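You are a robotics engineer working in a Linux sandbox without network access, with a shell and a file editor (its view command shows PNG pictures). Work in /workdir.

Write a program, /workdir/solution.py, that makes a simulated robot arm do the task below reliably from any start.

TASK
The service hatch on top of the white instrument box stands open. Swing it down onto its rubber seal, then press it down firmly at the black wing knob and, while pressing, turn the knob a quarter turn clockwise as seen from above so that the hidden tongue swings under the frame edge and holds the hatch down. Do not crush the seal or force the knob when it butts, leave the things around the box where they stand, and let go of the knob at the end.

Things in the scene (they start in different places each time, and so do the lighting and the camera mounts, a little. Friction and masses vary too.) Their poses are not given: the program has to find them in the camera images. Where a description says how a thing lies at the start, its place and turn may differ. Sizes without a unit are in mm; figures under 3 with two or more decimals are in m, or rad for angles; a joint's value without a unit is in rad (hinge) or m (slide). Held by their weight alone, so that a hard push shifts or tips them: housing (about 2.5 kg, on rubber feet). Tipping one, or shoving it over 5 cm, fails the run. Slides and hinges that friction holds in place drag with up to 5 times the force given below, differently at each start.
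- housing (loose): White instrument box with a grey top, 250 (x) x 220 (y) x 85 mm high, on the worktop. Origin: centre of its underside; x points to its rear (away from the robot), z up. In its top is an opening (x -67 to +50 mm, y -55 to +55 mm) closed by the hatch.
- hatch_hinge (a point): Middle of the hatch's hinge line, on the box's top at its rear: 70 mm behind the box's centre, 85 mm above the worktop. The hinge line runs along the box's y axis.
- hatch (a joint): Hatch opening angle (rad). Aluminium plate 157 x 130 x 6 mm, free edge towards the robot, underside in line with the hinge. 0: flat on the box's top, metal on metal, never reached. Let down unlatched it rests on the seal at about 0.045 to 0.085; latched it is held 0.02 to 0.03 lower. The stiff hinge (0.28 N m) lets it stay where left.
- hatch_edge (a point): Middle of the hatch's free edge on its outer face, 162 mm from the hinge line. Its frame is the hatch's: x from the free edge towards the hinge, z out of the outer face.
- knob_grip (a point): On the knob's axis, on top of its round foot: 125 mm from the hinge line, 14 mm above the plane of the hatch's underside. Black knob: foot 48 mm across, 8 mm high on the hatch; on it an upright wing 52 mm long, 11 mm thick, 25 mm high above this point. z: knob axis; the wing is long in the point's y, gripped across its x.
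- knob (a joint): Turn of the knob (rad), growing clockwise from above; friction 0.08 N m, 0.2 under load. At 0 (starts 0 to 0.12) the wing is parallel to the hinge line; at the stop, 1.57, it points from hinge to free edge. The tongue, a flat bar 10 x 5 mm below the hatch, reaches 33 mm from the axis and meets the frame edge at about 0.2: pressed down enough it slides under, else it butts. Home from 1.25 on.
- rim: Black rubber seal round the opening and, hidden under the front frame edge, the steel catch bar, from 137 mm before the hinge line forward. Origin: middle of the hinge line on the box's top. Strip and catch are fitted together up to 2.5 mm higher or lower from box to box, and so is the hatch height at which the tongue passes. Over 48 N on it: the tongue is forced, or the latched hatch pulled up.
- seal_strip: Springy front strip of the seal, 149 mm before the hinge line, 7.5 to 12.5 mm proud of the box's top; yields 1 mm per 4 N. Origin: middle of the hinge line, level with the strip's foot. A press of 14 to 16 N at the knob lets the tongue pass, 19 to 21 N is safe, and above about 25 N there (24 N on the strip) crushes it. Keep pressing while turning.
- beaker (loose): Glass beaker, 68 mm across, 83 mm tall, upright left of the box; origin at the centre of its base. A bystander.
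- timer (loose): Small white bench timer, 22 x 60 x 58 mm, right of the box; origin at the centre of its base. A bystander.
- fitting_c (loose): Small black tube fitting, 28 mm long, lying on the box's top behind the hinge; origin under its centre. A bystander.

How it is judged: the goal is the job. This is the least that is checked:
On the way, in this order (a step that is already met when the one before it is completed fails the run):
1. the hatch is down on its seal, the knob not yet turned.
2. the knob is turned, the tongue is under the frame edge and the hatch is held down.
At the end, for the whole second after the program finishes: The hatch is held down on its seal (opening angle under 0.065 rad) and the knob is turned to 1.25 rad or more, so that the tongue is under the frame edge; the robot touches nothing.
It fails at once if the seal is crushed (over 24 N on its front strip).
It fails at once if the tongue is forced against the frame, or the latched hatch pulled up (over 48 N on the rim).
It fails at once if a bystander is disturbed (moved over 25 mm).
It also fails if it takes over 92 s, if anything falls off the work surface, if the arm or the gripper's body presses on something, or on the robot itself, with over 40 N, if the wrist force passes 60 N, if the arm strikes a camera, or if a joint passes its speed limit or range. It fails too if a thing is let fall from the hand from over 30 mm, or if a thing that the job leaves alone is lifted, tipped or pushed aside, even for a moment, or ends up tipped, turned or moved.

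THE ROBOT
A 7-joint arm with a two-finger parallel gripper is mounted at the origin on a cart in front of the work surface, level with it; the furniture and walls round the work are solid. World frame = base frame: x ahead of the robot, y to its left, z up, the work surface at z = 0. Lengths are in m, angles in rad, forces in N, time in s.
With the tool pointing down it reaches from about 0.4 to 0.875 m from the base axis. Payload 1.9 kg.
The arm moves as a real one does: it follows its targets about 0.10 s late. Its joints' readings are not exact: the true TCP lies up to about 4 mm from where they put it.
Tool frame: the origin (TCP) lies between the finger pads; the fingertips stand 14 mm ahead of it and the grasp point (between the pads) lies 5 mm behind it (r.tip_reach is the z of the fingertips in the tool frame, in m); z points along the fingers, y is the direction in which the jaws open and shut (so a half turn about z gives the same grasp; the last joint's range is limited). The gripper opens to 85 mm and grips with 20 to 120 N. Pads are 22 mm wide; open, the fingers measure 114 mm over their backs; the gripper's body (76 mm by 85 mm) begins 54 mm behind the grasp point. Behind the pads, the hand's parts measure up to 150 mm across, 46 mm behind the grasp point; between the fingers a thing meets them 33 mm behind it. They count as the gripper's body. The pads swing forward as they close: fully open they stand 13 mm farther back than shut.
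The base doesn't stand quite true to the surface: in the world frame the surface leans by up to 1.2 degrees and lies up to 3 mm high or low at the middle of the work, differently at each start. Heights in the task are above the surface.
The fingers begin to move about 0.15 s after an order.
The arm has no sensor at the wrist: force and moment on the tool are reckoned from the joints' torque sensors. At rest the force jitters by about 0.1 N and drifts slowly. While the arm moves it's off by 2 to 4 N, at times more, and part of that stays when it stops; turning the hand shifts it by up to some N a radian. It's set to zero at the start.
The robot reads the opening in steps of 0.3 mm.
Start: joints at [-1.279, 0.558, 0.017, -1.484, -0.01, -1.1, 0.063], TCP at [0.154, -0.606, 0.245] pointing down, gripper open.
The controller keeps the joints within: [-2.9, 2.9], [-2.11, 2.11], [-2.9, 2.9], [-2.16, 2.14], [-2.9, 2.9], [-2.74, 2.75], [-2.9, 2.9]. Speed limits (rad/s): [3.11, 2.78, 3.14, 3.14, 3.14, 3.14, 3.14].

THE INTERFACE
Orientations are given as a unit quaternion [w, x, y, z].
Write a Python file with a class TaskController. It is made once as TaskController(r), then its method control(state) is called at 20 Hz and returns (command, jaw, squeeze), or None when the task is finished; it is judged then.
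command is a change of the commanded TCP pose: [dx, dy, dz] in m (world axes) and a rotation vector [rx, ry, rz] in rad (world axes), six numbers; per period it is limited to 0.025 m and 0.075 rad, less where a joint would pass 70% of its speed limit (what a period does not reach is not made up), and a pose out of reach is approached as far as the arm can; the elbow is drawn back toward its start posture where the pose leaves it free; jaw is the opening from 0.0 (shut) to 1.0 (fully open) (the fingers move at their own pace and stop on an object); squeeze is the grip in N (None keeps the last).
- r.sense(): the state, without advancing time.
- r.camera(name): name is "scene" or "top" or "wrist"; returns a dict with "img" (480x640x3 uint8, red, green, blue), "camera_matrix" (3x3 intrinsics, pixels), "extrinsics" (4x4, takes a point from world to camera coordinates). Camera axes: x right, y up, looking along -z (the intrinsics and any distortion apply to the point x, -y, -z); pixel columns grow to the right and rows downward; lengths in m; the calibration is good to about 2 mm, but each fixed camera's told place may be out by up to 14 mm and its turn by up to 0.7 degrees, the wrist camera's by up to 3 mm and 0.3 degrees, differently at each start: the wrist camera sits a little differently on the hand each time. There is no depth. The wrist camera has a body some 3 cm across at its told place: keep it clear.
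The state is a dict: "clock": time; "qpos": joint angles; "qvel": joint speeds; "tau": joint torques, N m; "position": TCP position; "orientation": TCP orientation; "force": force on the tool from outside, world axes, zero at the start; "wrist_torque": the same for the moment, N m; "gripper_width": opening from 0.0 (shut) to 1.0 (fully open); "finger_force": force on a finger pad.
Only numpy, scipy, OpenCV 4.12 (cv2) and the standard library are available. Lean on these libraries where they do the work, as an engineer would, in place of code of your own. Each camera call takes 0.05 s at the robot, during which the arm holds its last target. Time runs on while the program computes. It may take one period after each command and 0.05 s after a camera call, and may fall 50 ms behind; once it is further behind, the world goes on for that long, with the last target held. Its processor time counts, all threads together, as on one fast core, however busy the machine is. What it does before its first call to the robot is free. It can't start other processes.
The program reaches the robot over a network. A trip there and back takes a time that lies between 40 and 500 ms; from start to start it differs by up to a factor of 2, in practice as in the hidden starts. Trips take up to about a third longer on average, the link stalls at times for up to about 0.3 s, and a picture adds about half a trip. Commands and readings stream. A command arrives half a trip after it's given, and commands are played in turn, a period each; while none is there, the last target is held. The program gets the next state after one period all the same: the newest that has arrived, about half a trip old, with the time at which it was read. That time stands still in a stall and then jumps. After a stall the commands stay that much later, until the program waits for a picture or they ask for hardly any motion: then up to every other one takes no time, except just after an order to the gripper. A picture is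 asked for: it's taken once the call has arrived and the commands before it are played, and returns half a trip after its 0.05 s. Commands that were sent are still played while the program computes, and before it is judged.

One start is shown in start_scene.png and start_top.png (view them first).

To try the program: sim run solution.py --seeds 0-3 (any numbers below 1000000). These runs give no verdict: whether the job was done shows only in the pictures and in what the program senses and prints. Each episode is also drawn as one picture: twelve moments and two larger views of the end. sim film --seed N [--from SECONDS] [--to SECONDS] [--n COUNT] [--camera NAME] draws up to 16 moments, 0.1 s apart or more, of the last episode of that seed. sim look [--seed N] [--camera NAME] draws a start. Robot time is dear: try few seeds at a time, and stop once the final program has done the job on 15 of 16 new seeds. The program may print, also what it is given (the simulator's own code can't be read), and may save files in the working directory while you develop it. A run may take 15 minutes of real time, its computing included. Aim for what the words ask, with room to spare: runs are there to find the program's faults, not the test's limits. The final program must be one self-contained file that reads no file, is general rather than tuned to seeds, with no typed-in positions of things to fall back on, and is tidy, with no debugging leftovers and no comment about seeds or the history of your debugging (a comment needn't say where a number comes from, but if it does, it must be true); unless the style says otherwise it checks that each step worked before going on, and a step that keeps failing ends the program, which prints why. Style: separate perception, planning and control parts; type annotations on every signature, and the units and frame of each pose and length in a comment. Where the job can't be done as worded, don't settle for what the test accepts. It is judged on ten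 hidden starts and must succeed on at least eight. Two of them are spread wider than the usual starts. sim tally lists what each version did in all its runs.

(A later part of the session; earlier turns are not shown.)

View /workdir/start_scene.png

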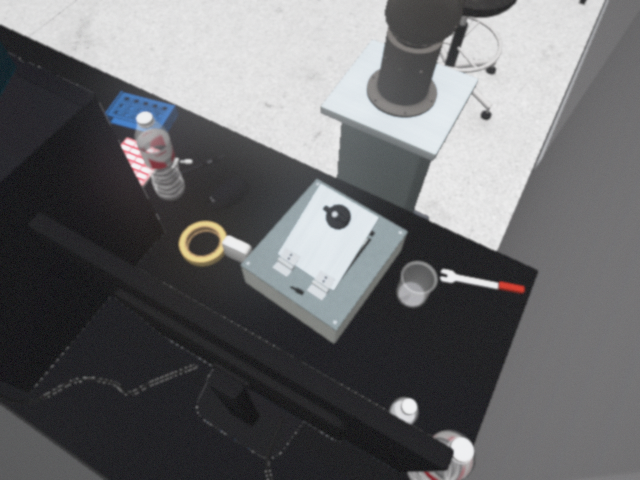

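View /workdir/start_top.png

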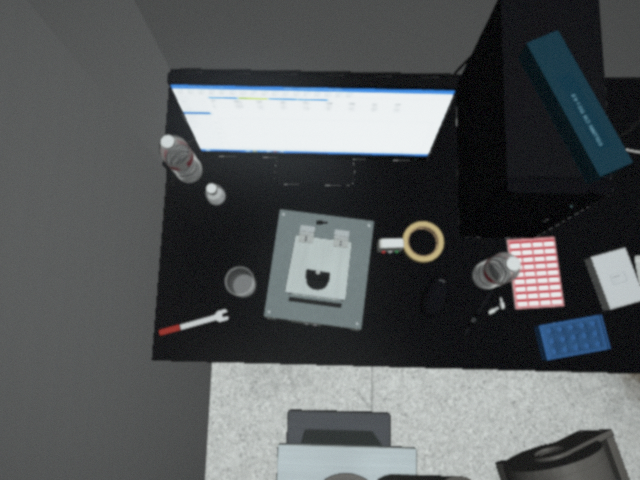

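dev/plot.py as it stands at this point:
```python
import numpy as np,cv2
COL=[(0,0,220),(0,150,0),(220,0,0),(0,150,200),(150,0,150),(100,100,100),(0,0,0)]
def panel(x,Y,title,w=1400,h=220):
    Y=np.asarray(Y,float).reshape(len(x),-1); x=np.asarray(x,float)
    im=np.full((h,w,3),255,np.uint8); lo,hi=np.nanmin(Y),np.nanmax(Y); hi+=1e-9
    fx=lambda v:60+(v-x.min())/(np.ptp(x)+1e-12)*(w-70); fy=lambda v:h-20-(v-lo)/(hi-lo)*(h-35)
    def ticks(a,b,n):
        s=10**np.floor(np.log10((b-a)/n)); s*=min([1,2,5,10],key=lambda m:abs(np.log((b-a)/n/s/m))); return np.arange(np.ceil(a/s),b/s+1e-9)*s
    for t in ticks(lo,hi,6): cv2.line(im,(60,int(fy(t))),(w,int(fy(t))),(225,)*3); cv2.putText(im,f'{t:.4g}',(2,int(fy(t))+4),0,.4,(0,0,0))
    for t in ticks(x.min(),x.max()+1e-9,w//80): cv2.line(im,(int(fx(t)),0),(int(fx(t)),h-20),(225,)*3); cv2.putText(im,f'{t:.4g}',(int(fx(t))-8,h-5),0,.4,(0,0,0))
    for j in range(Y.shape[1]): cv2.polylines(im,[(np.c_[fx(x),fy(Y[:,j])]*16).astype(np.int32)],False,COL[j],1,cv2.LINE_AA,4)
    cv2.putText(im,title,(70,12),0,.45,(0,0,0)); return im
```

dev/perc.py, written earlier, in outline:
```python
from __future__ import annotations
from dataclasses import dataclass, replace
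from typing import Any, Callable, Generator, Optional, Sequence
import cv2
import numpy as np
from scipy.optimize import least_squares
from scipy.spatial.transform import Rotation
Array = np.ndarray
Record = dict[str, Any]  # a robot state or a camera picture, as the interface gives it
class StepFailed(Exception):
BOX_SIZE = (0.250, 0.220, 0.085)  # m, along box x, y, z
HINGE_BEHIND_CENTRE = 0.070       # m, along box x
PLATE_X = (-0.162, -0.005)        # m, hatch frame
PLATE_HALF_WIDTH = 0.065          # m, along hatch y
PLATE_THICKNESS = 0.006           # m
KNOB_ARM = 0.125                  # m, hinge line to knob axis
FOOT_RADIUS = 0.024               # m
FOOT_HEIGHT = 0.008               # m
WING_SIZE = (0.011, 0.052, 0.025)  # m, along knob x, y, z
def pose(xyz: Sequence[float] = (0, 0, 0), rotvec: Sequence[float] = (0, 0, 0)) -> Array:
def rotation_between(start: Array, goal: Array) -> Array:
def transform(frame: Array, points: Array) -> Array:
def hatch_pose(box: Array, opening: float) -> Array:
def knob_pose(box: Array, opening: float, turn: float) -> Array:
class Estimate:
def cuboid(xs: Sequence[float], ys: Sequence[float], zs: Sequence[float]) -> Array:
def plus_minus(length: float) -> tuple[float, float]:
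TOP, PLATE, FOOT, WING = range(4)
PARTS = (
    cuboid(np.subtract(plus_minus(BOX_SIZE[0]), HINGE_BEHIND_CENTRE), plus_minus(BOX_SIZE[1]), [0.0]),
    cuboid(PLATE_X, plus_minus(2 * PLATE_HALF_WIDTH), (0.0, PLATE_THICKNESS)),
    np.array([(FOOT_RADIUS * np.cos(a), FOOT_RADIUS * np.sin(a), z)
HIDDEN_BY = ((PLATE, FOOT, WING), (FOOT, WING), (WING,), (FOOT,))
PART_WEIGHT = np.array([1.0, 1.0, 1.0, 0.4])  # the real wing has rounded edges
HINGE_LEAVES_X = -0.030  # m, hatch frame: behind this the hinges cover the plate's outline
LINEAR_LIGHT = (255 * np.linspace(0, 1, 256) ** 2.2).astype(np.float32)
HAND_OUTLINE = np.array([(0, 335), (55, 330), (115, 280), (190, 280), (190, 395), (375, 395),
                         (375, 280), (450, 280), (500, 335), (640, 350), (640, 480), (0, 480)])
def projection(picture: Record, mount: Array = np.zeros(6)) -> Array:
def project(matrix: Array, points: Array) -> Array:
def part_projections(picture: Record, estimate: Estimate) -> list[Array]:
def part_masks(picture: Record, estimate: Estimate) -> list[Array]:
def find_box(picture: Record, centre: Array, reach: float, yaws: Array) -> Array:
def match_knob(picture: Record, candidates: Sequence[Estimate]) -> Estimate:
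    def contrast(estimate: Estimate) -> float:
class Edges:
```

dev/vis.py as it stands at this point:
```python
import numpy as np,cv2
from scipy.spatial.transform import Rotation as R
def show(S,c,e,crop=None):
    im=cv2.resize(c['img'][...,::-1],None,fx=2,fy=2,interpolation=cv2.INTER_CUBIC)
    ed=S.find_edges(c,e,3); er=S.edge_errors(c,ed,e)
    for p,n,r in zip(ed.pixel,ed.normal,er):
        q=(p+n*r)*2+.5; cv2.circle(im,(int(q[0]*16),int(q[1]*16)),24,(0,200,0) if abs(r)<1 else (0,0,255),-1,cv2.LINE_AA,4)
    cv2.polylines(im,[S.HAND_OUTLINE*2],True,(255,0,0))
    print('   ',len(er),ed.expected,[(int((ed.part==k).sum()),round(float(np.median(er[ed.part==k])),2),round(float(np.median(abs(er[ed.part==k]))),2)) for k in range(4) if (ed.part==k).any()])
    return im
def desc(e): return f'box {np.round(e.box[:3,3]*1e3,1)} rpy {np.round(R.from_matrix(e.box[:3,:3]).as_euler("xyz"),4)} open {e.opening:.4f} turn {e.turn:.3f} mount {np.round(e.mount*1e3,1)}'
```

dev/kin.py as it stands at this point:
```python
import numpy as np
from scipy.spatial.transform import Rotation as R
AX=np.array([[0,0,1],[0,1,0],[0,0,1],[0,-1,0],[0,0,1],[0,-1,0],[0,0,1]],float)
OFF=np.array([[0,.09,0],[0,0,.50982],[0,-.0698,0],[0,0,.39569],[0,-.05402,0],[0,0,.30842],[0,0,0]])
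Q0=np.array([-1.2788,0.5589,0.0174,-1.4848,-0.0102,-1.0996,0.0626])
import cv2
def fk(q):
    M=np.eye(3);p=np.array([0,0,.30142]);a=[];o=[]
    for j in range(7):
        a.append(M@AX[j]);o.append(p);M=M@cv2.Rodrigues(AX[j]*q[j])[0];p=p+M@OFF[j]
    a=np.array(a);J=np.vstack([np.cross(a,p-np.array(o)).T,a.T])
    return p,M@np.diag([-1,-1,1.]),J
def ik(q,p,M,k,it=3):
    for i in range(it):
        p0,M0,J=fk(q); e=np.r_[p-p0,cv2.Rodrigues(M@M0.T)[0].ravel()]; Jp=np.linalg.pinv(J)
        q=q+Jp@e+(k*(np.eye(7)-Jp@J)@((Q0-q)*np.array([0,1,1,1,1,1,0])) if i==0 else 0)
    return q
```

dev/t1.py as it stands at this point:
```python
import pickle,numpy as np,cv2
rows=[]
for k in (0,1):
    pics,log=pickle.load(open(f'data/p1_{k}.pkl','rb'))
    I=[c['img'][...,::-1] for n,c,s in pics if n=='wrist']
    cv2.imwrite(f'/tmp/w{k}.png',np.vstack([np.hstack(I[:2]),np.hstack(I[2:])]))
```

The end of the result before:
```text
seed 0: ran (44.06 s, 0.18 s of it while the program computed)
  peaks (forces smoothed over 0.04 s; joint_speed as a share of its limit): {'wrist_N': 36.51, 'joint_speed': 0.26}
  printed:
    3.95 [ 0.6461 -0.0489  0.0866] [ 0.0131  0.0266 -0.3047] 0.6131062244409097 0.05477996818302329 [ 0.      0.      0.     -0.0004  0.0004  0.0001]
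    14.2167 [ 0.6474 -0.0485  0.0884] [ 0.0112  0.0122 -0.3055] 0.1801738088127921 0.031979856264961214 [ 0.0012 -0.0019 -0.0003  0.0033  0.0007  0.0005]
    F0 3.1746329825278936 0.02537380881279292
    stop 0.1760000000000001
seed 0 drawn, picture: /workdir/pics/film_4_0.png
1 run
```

```bash
cd /workdir; cat > dev/t10.py <<'E'
import pickle,sys; sys.path.insert(0,'dev')
from plot import *; import perc as S; from vis import *
pics,log,est=pickle.load(open(sys.argv[1],'rb')); e=S.Estimate(**est[-1])
g=lambda n:np.array([l[0][n] for l in log]); t=g('clock'); tag=np.array([l[2] for l in log]); pc=np.array([l[1][:3,3] for l in log])
print([(str(tag[i]),round(t[i],1)) for i in range(len(t)) if i==0 or tag[i]!=tag[i-1]])
B=e.box[:3,:3]; p=(g('position')-e.box[:3,3])@B*1e3; c=(pc-e.box[:3,3])@B*1e3; F=g('force')@B; T=g('wrist_torque')@B
i0=np.argmax(tag=='press'); i1=np.argmax(tag=='end')+30 if (tag=='end').any() else len(t); m=slice(i0,i1); mp=tag=='push'; mm=np.isin(tag,['press','hold','press2','hold2'])
out=[panel(t[mp],F[mp]-F[mp][0],'push F',h=150),panel(t[m],np.c_[p[m,2],c[m,2]].clip(None,c[i1-31,2]+8),'z meas, cmd'),panel(t[m],(p-c)[m].clip(-3,3),'p-c'),panel(t[m],F[m]-F[i0],'F',h=300),panel(t[m],T[m]-T[i0],'T'),panel(t[m],(g('tau')-g('tau')[i0])[m],'tau'),panel(t[m],g('gripper_width')[m]*85,'width',h=100),panel(-p[mm,2],F[mm,2]-F[i0,2],'Fz vs -z',h=330)]
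cv2.imwrite('/tmp/p.png',np.vstack(out))
W=[c['img'][...,::-1] for n,c,s in pics if n=='wrist'][1:]
while len(W)<6: W.append(W[0]*0)
cv2.imwrite('/tmp/w.png',np.vstack([np.hstack(W[:3]),np.hstack(W[3:6])]))
E
python3 dev/t10.py data/p2_0.pkl
```

View /tmp/p.png

View /tmp/w.png

```text
[('go', np.float64(0.0)), ('push', np.float64(5.6)), ('look', np.float64(8.3)), ('press', np.float64(16.7)), ('hold', np.float64(28.2)), ('press2', np.float64(29.7)), ('hold2', np.float64(33.0)), ('grip', np.float64(34.5)), ('turn', np.float64(36.8)), ('end', np.float64(38.5))]
```

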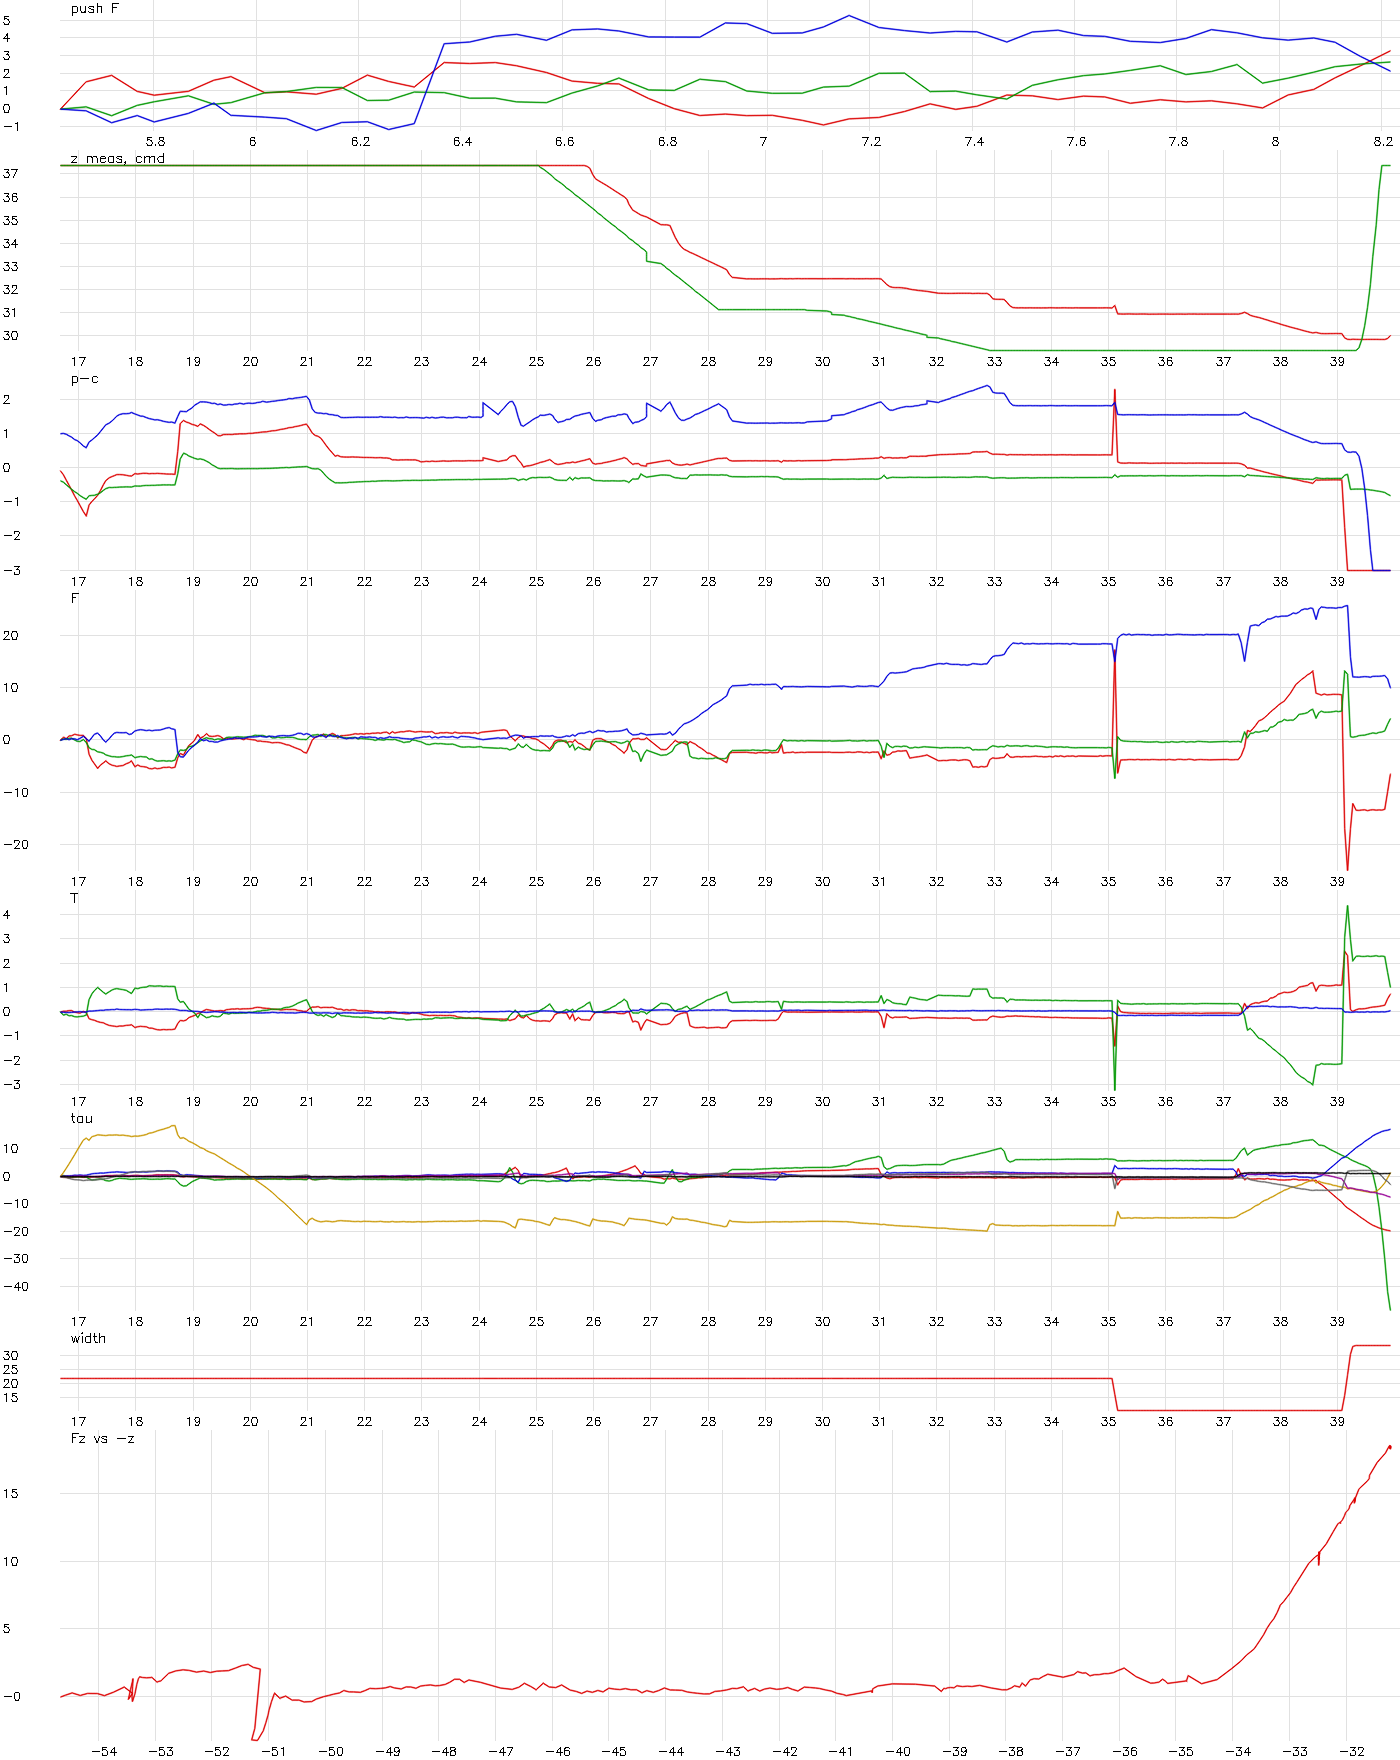

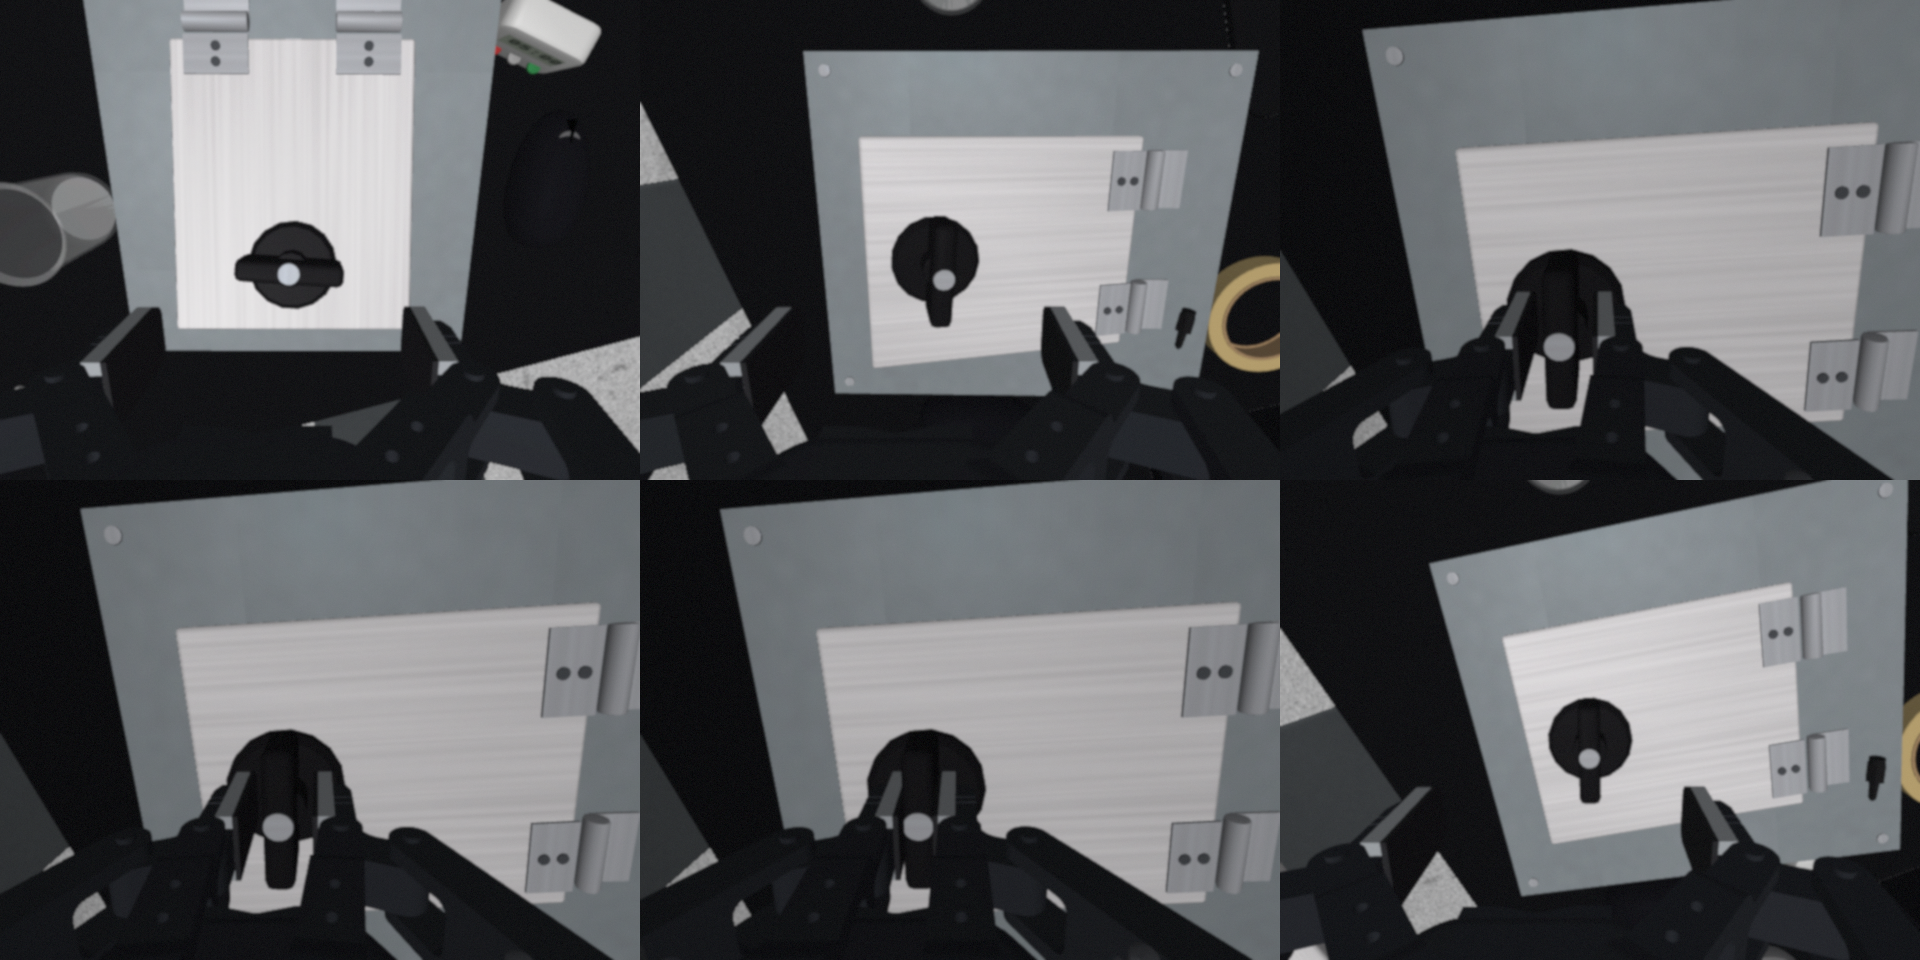

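```bash
cd /workdir; cat > dev/t11.py <<'E'
import pickle,sys,time,copy; sys.path.insert(0,'dev')
import perc as S; from vis import *
from scipy.optimize import least_squares
np.set_printoptions(precision=4,suppress=True,linewidth=170)
sets=[]
for k in (0,1):
  pics,log=pickle.load(open(f'data/p1_{k}.pkl','rb'))
  b=S.find_box(pics[0][1],np.array([.6,0]),.4,np.radians(np.arange(-60,61,3)))
  W=[c for n,c,s in pics if n=='wrist'][:3]; sets.append((W,S.fit_model(W,S.survey(W[0],b))))
pics,log,est=pickle.load(open('data/p2_0.pkl','rb')); W=[c for n,c,s in pics if n=='wrist'][1:3]; sets.append((W,S.Estimate(**est[-1])))
ims=[show(S,c,sets[2][1]) for c in W]; cv2.imwrite('/tmp/p.png',np.hstack([i[:850,100:1100] if j==0 else i[:850,280:1280] for j,i in enumerate(ims)]))
M=[[S.find_edges(c,e,3) for c in W] for W,e in sets]
names='topz topsx topsy topx platew platefree platez footr footx focal k1'.split()
def res(x,free):
    y=np.zeros(11); y[free]=x[42:]; o=[]
    for i,(W,e) in enumerate(sets):
        z=x[14*i:14*i+14]; ee=S.Estimate(e.box@S.pose(z[:3],z[3:6]),e.opening+z[6],e.turn,e.mount+z[8:14])
        for c,m in zip(W,M[i]):
            K=c['camera_matrix']; u=(m.pixel-K[:2,2])/K[0,0]; u=u*(1+y[10]*(u**2).sum(1,keepdims=True)+y[9])
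            P=m.point.copy(); a=m.part==0; P[a,2]+=y[0]; P[a,0]+=y[1]*(P[a,0]+.07)/.125+y[3]; P[a,1]*=1+y[2]/.11
            a=m.part==1; P[a,1]*=1+y[4]/.065; P[a,0]*=1+y[5]/.162; P[a,2]+=y[6]
            a=m.part==2; P[a,:2]*=1+y[7]/.024; P[a,0]+=y[8]
            o.append(S.edge_errors(c,S.Edges(m.part,P,m.normal,u*K[0,0]+K[:2,2],0),ee)[m.part<3])
        o.append(.3*ee.mount/np.array([.001]*3+[.002]*3)); o.append(z[7:8])
    return np.concatenate(o)
for free in [[]]+[[i] for i in range(11)]+[[1,2],[0,1,2],[0,4],[0,10],[1,2,10],[0,1,2,3,4,5,7,8,10]]:
    r=least_squares(res,np.zeros(42+len(free)),args=(free,),loss='soft_l1',f_scale=.3,x_scale=.01,max_nfev=15)
    print([names[i] for i in free],r.x[42:],round(r.cost,1),[R.from_matrix((sets[i][1].box@S.pose(r.x[14*i:14*i+3],r.x[14*i+3:14*i+6]))[:3,:3]).as_euler('xyz')[:2] for i in (0,2)],[(sets[i][1].mount+r.x[14*i+8:14*i+14])*1e3 for i in (0,2)] if len(free)>1 or free==[0] else '')
E
OMP_NUM_THREADS=1 python3 dev/t11.py
cat > dev/t12.py <<'E'
import sys; sys.path.insert(0,'dev')
from kin import *; import perc as S
np.set_printoptions(precision=2,suppress=True,linewidth=170)
FLIP=S.pose(rotvec=(np.pi,0,0))
for x,y,yaw in [(.42,0,.3),(.53,-.03,-.3),(.53,.1,0),(.6,.2,.4),(.6,.22,-.4),(.66,0,0)]:
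    box=S.pose((x,y,.085),(0,0,yaw))@S.pose((.125,0,0))
    def T(a,t): return S.knob_pose(box,a,t)@S.pose((0,0,.018),(0,0,np.pi/2))@FLIP
    q=np.array([0,.4,0,-1.7,0,-1.,-1.5])
    for i in range(400): X=T(.04,.06); q=ik(q,X[:3,3],X[:3,:3],.1,1)
    X=T(.04-.008,.06); arc=(ik(q,X[:3,3],X[:3,:3],0)-q)*1e3
    X=T(.04,.06); ax=np.cross([0,0,1],X[:3,3]); ax/=np.linalg.norm(ax)
    lean=(ik(q,X[:3,3],R.from_rotvec(-.001*ax).as_matrix()@X[:3,:3],0)-q)*1e3
    dn=(ik(q,X[:3,3]-[0,0,.001],X[:3,:3],0)-q)*1e3
    print(x,y,yaw,q,'\n  arc/mm',arc,'\n  lean/mrad',lean,'\n  down/mm',dn)
    qq=q
    for i in range(1,241):
        X=T(.04,.06+i*.12/20); qq=ik(qq,X[:3,3],X[:3,:3],.03)
        if i in (10,50,120,240): print('  turn t',i/20,(qq-q)[:6]*1e3)
E
python3 dev/t12.py
```

View /tmp/p.png

```text
    231 240 [(88, -0.01, 0.08), (71, 0.28, 0.49), (52, 0.12, 0.24), (20, 0.56, 0.71)]
    293 297 [(146, -0.15, 0.21), (75, 0.35, 0.57), (54, 0.38, 0.38), (18, 0.33, 0.33)]
[] [] 110.8 [array([0.0122, 0.0224]), array([0.0109, 0.0122])] 
['topz'] [0.0036] 72.8 [array([0.0104, 0.0065]), array([0.0096, 0.0033])] [array([ 2.9011, -2.004 , -0.1306,  1.8577,  5.6499,  3.0116]), array([ 1.1629, -1.7836, -0.2529,  2.382 ,  0.5915,  0.4364])]
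['topsx'] [0.0002] 107.6 [array([0.0121, 0.0217]), array([0.0093, 0.0105])] 
['topsy'] [0.0003] 105.5 [array([0.012 , 0.0204]), array([0.0132, 0.0124])] 
['topx'] [-0.0008] 104.7 [array([0.0117, 0.0188]), array([0.0105, 0.0041])] 
['platew'] [-0.0008] 74.7 [array([0.0098, 0.0108]), array([0.0097, 0.0098])] 
['platefree'] [-0.0005] 102.7 [array([0.0117, 0.0199]), array([0.0117, 0.0094])] 
['platez'] [0.0004] 110.1 [array([0.0123, 0.0227]), array([0.0109, 0.0125])] 
['footr'] [-0.0001] 109.3 [array([0.0122, 0.0218]), array([0.0114, 0.0117])] 
['footx'] [-0.0002] 110.2 [array([0.0123, 0.0227]), array([0.0113, 0.013 ])] 
['focal'] [-0.0123] 106.2 [array([0.0127, 0.0173]), array([0.011 , 0.0118])] 
['k1'] [-0.0198] 97.8 [array([0.0108, 0.0207]), array([0.0098, 0.0147])] 
['topsx', 'topsy'] [0.0014 0.0013] 57.2 [array([0.0095, 0.0042]), array([0.0112, 0.0008])] [array([ 2.8257, -1.3565, -0.0347, -0.9782,  5.7074,  1.4232]), array([ 1.5097, -0.7408, -0.1677, -3.637 ,  2.4049,  0.7494])]
['topz', 'topsx', 'topsy'] [0.0006 0.0012 0.0011] 56.7 [array([0.0096, 0.0037]), array([0.0112, 0.0008])] [array([ 2.8533, -1.4608, -0.0504, -0.5812,  5.7708,  1.5529]), array([ 1.4231, -0.8444, -0.1821, -3.0331,  2.0208,  0.7089])]
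['topz', 'platew'] [ 0.0022 -0.0005] 63.5 [array([0.0098, 0.0055]), array([0.0097, 0.006 ])] [array([ 2.9289, -1.1387, -0.0407, -0.0885,  5.9573,  1.9307]), array([ 1.4886, -1.307 , -0.2294,  1.2853,  1.8565,  0.7021])]
['topz', 'k1'] [ 0.0033 -0.0079] 70.6 [array([0.01  , 0.0071]), array([0.0091, 0.0049])] [array([ 2.839 , -1.8392, -0.0988,  0.9377,  5.6443,  2.1254]), array([ 1.2434, -1.7586, -0.2518,  1.8391,  1.0354,  0.5496])]
['topsx', 'topsy', 'k1'] [ 0.0013  0.0012 -0.0026] 56.9 [array([0.0094, 0.0045]), array([0.0109, 0.0013])] [array([ 2.8099, -1.321 , -0.0234, -1.1925,  5.6903,  1.3175]), array([ 1.5566, -0.7174, -0.1643, -3.7735,  2.5957,  0.767 ])]
['topz', 'topsx', 'topsy', 'topx', 'platew', 'platefree', 'footr', 'footx', 'k1'] [ 0.0017 -0.0003 -0.0003  0.0007 -0.0009 -0.0012 -0.0004  0.0003 -0.0019] 41.8 [array([0.0092, 0.0027]), array([0.0111, 0.0069])] [array([ 3.0054, -0.7024,  0.0117, -0.845 ,  6.3157,  1.3576]), array([ 1.5556,  0.0479,  0.0105, -2.5846,  2.3764,  0.705 ])]
0.42 0 0.3 [ 0.2   0.47 -0.14 -2.09  0.09 -0.62 -1.82] 
  arc/mm [-2.05 -1.84  1.09 -7.04  3.65 12.93 -4.44] 
  lean/mrad [ 0.21 -0.37 -0.16 -0.73  0.11  1.34 -0.06] 
  down/mm [-0.36  1.87  0.4  -0.76  0.45  2.62 -0.39]
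  turn t 0.5 [ 11.06   3.94 -14.7    4.11  12.01  -1.66]
  turn t 2.5 [ 40.52  15.   -54.23  15.13  44.88  -6.54]
  turn t 6.0 [ 61.73  23.48 -83.04  23.14  69.36 -10.52]
  turn t 12.0 [ 70.    26.91 -94.34  26.28  79.09 -12.19]
0.53 -0.03 -0.3 [ 0.03  0.59 -0.05 -1.82  0.06 -0.77 -1.26] 
  arc/mm [ 3.49 -1.6  -2.7  -7.65 -0.39 13.68  1.21] 
  lean/mrad [ 0.16 -0.39 -0.17 -0.81  0.13  1.4  -0.11] 
  down/mm [-0.08  1.51  0.1  -0.66  0.14  2.16 -0.13]
  turn t 0.5 [  9.92   3.35 -14.36   4.07  11.62  -1.49]
  turn t 2.5 [ 35.16  12.35 -51.24  14.52  41.79  -5.7 ]
  turn t 6.0 [ 51.53  18.56 -75.41  21.34  61.83  -8.77]
  turn t 12.0 [ 56.86  20.65 -83.33  23.58  68.45  -9.83]
0.53 0.1 0 [ 0.27  0.61 -0.04 -1.8   0.05 -0.78 -1.31] 
  arc/mm [ 3.   -1.75 -2.46 -7.8  -0.04 13.78  0.71] 
  lean/mrad [ 0.16 -0.39 -0.17 -0.81  0.12  1.4  -0.1 ] 
  down/mm [-0.06  1.48  0.08 -0.65  0.12  2.13 -0.11]
  turn t 0.5 [  9.81   3.32 -14.33   4.08  11.61  -1.45]
  turn t 2.5 [ 34.69  12.19 -50.97  14.47  41.64  -5.53]
  turn t 6.0 [ 50.69  18.26 -74.78  21.21  61.42  -8.48]
  turn t 12.0 [ 55.83  20.27 -82.48  23.38  67.86  -9.48]
0.6 0.2 0.4 [ 0.36  0.73  0.02 -1.54 -0.02 -0.92 -1.52] 
  arc/mm [ 0.85 -2.7  -1.63 -8.88  1.44 14.2  -1.17] 
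  lean/mrad [ 0.16 -0.43 -0.23 -0.92  0.11  1.48 -0.07] 
  down/mm [ 0.03  1.26 -0.05 -0.63 -0.01  1.89  0.01]
  turn t 0.5 [  8.46   2.84 -13.74   3.99  11.34  -1.  ]
  turn t 2.5 [ 28.8   10.05 -47.09  13.64  39.11  -3.76]
  turn t 6.0 [ 40.45  14.44 -66.4   19.22  55.33  -5.56]
  turn t 12.0 [ 43.56  15.64 -71.58  20.71  59.7   -6.07]
0.6 0.22 -0.4 [ 0.37  0.73  0.04 -1.53  0.01 -0.92 -0.72] 
  arc/mm [ 5.89 -1.04 -4.75 -6.71 -3.1  11.41  4.15] 
  lean/mrad [ 0.13 -0.44 -0.2  -0.93  0.14  1.49 -0.12] 
  down/mm [ 0.03  1.25 -0.04 -0.63  0.    1.88 -0.05]
  turn t 0.5 [  8.41   2.73 -13.69   3.98  11.31  -1.17]
  turn t 2.5 [ 28.56   9.64 -46.82  13.6   38.87  -4.33]
  turn t 6.0 [ 40.02  13.81 -65.84  19.11  54.84  -6.35]
  turn t 12.0 [ 43.04  14.94 -70.87  20.56  59.08  -6.9 ]
0.66 0 0 [ 0.03  0.76  0.04 -1.45 -0.03 -0.97 -1.44] 
  arc/mm [ 1.36 -2.88 -2.16 -9.32  1.04 14.49 -0.6 ] 
  lean/mrad [ 0.15 -0.46 -0.24 -0.97  0.12  1.52 -0.07] 
  down/mm [ 0.04  1.2  -0.07 -0.63 -0.02  1.83  0.02]
  turn t 0.5 [  7.96   2.66 -13.47   3.93  11.16  -0.9 ]
  turn t 2.5 [ 26.74   9.3  -45.53  13.27  37.93  -3.33]
  turn t 6.0 [ 37.03  13.15 -63.29  18.43  52.89  -4.86]
  turn t 12.0 [ 39.59  14.13 -67.73  19.72  56.64  -5.26]
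```

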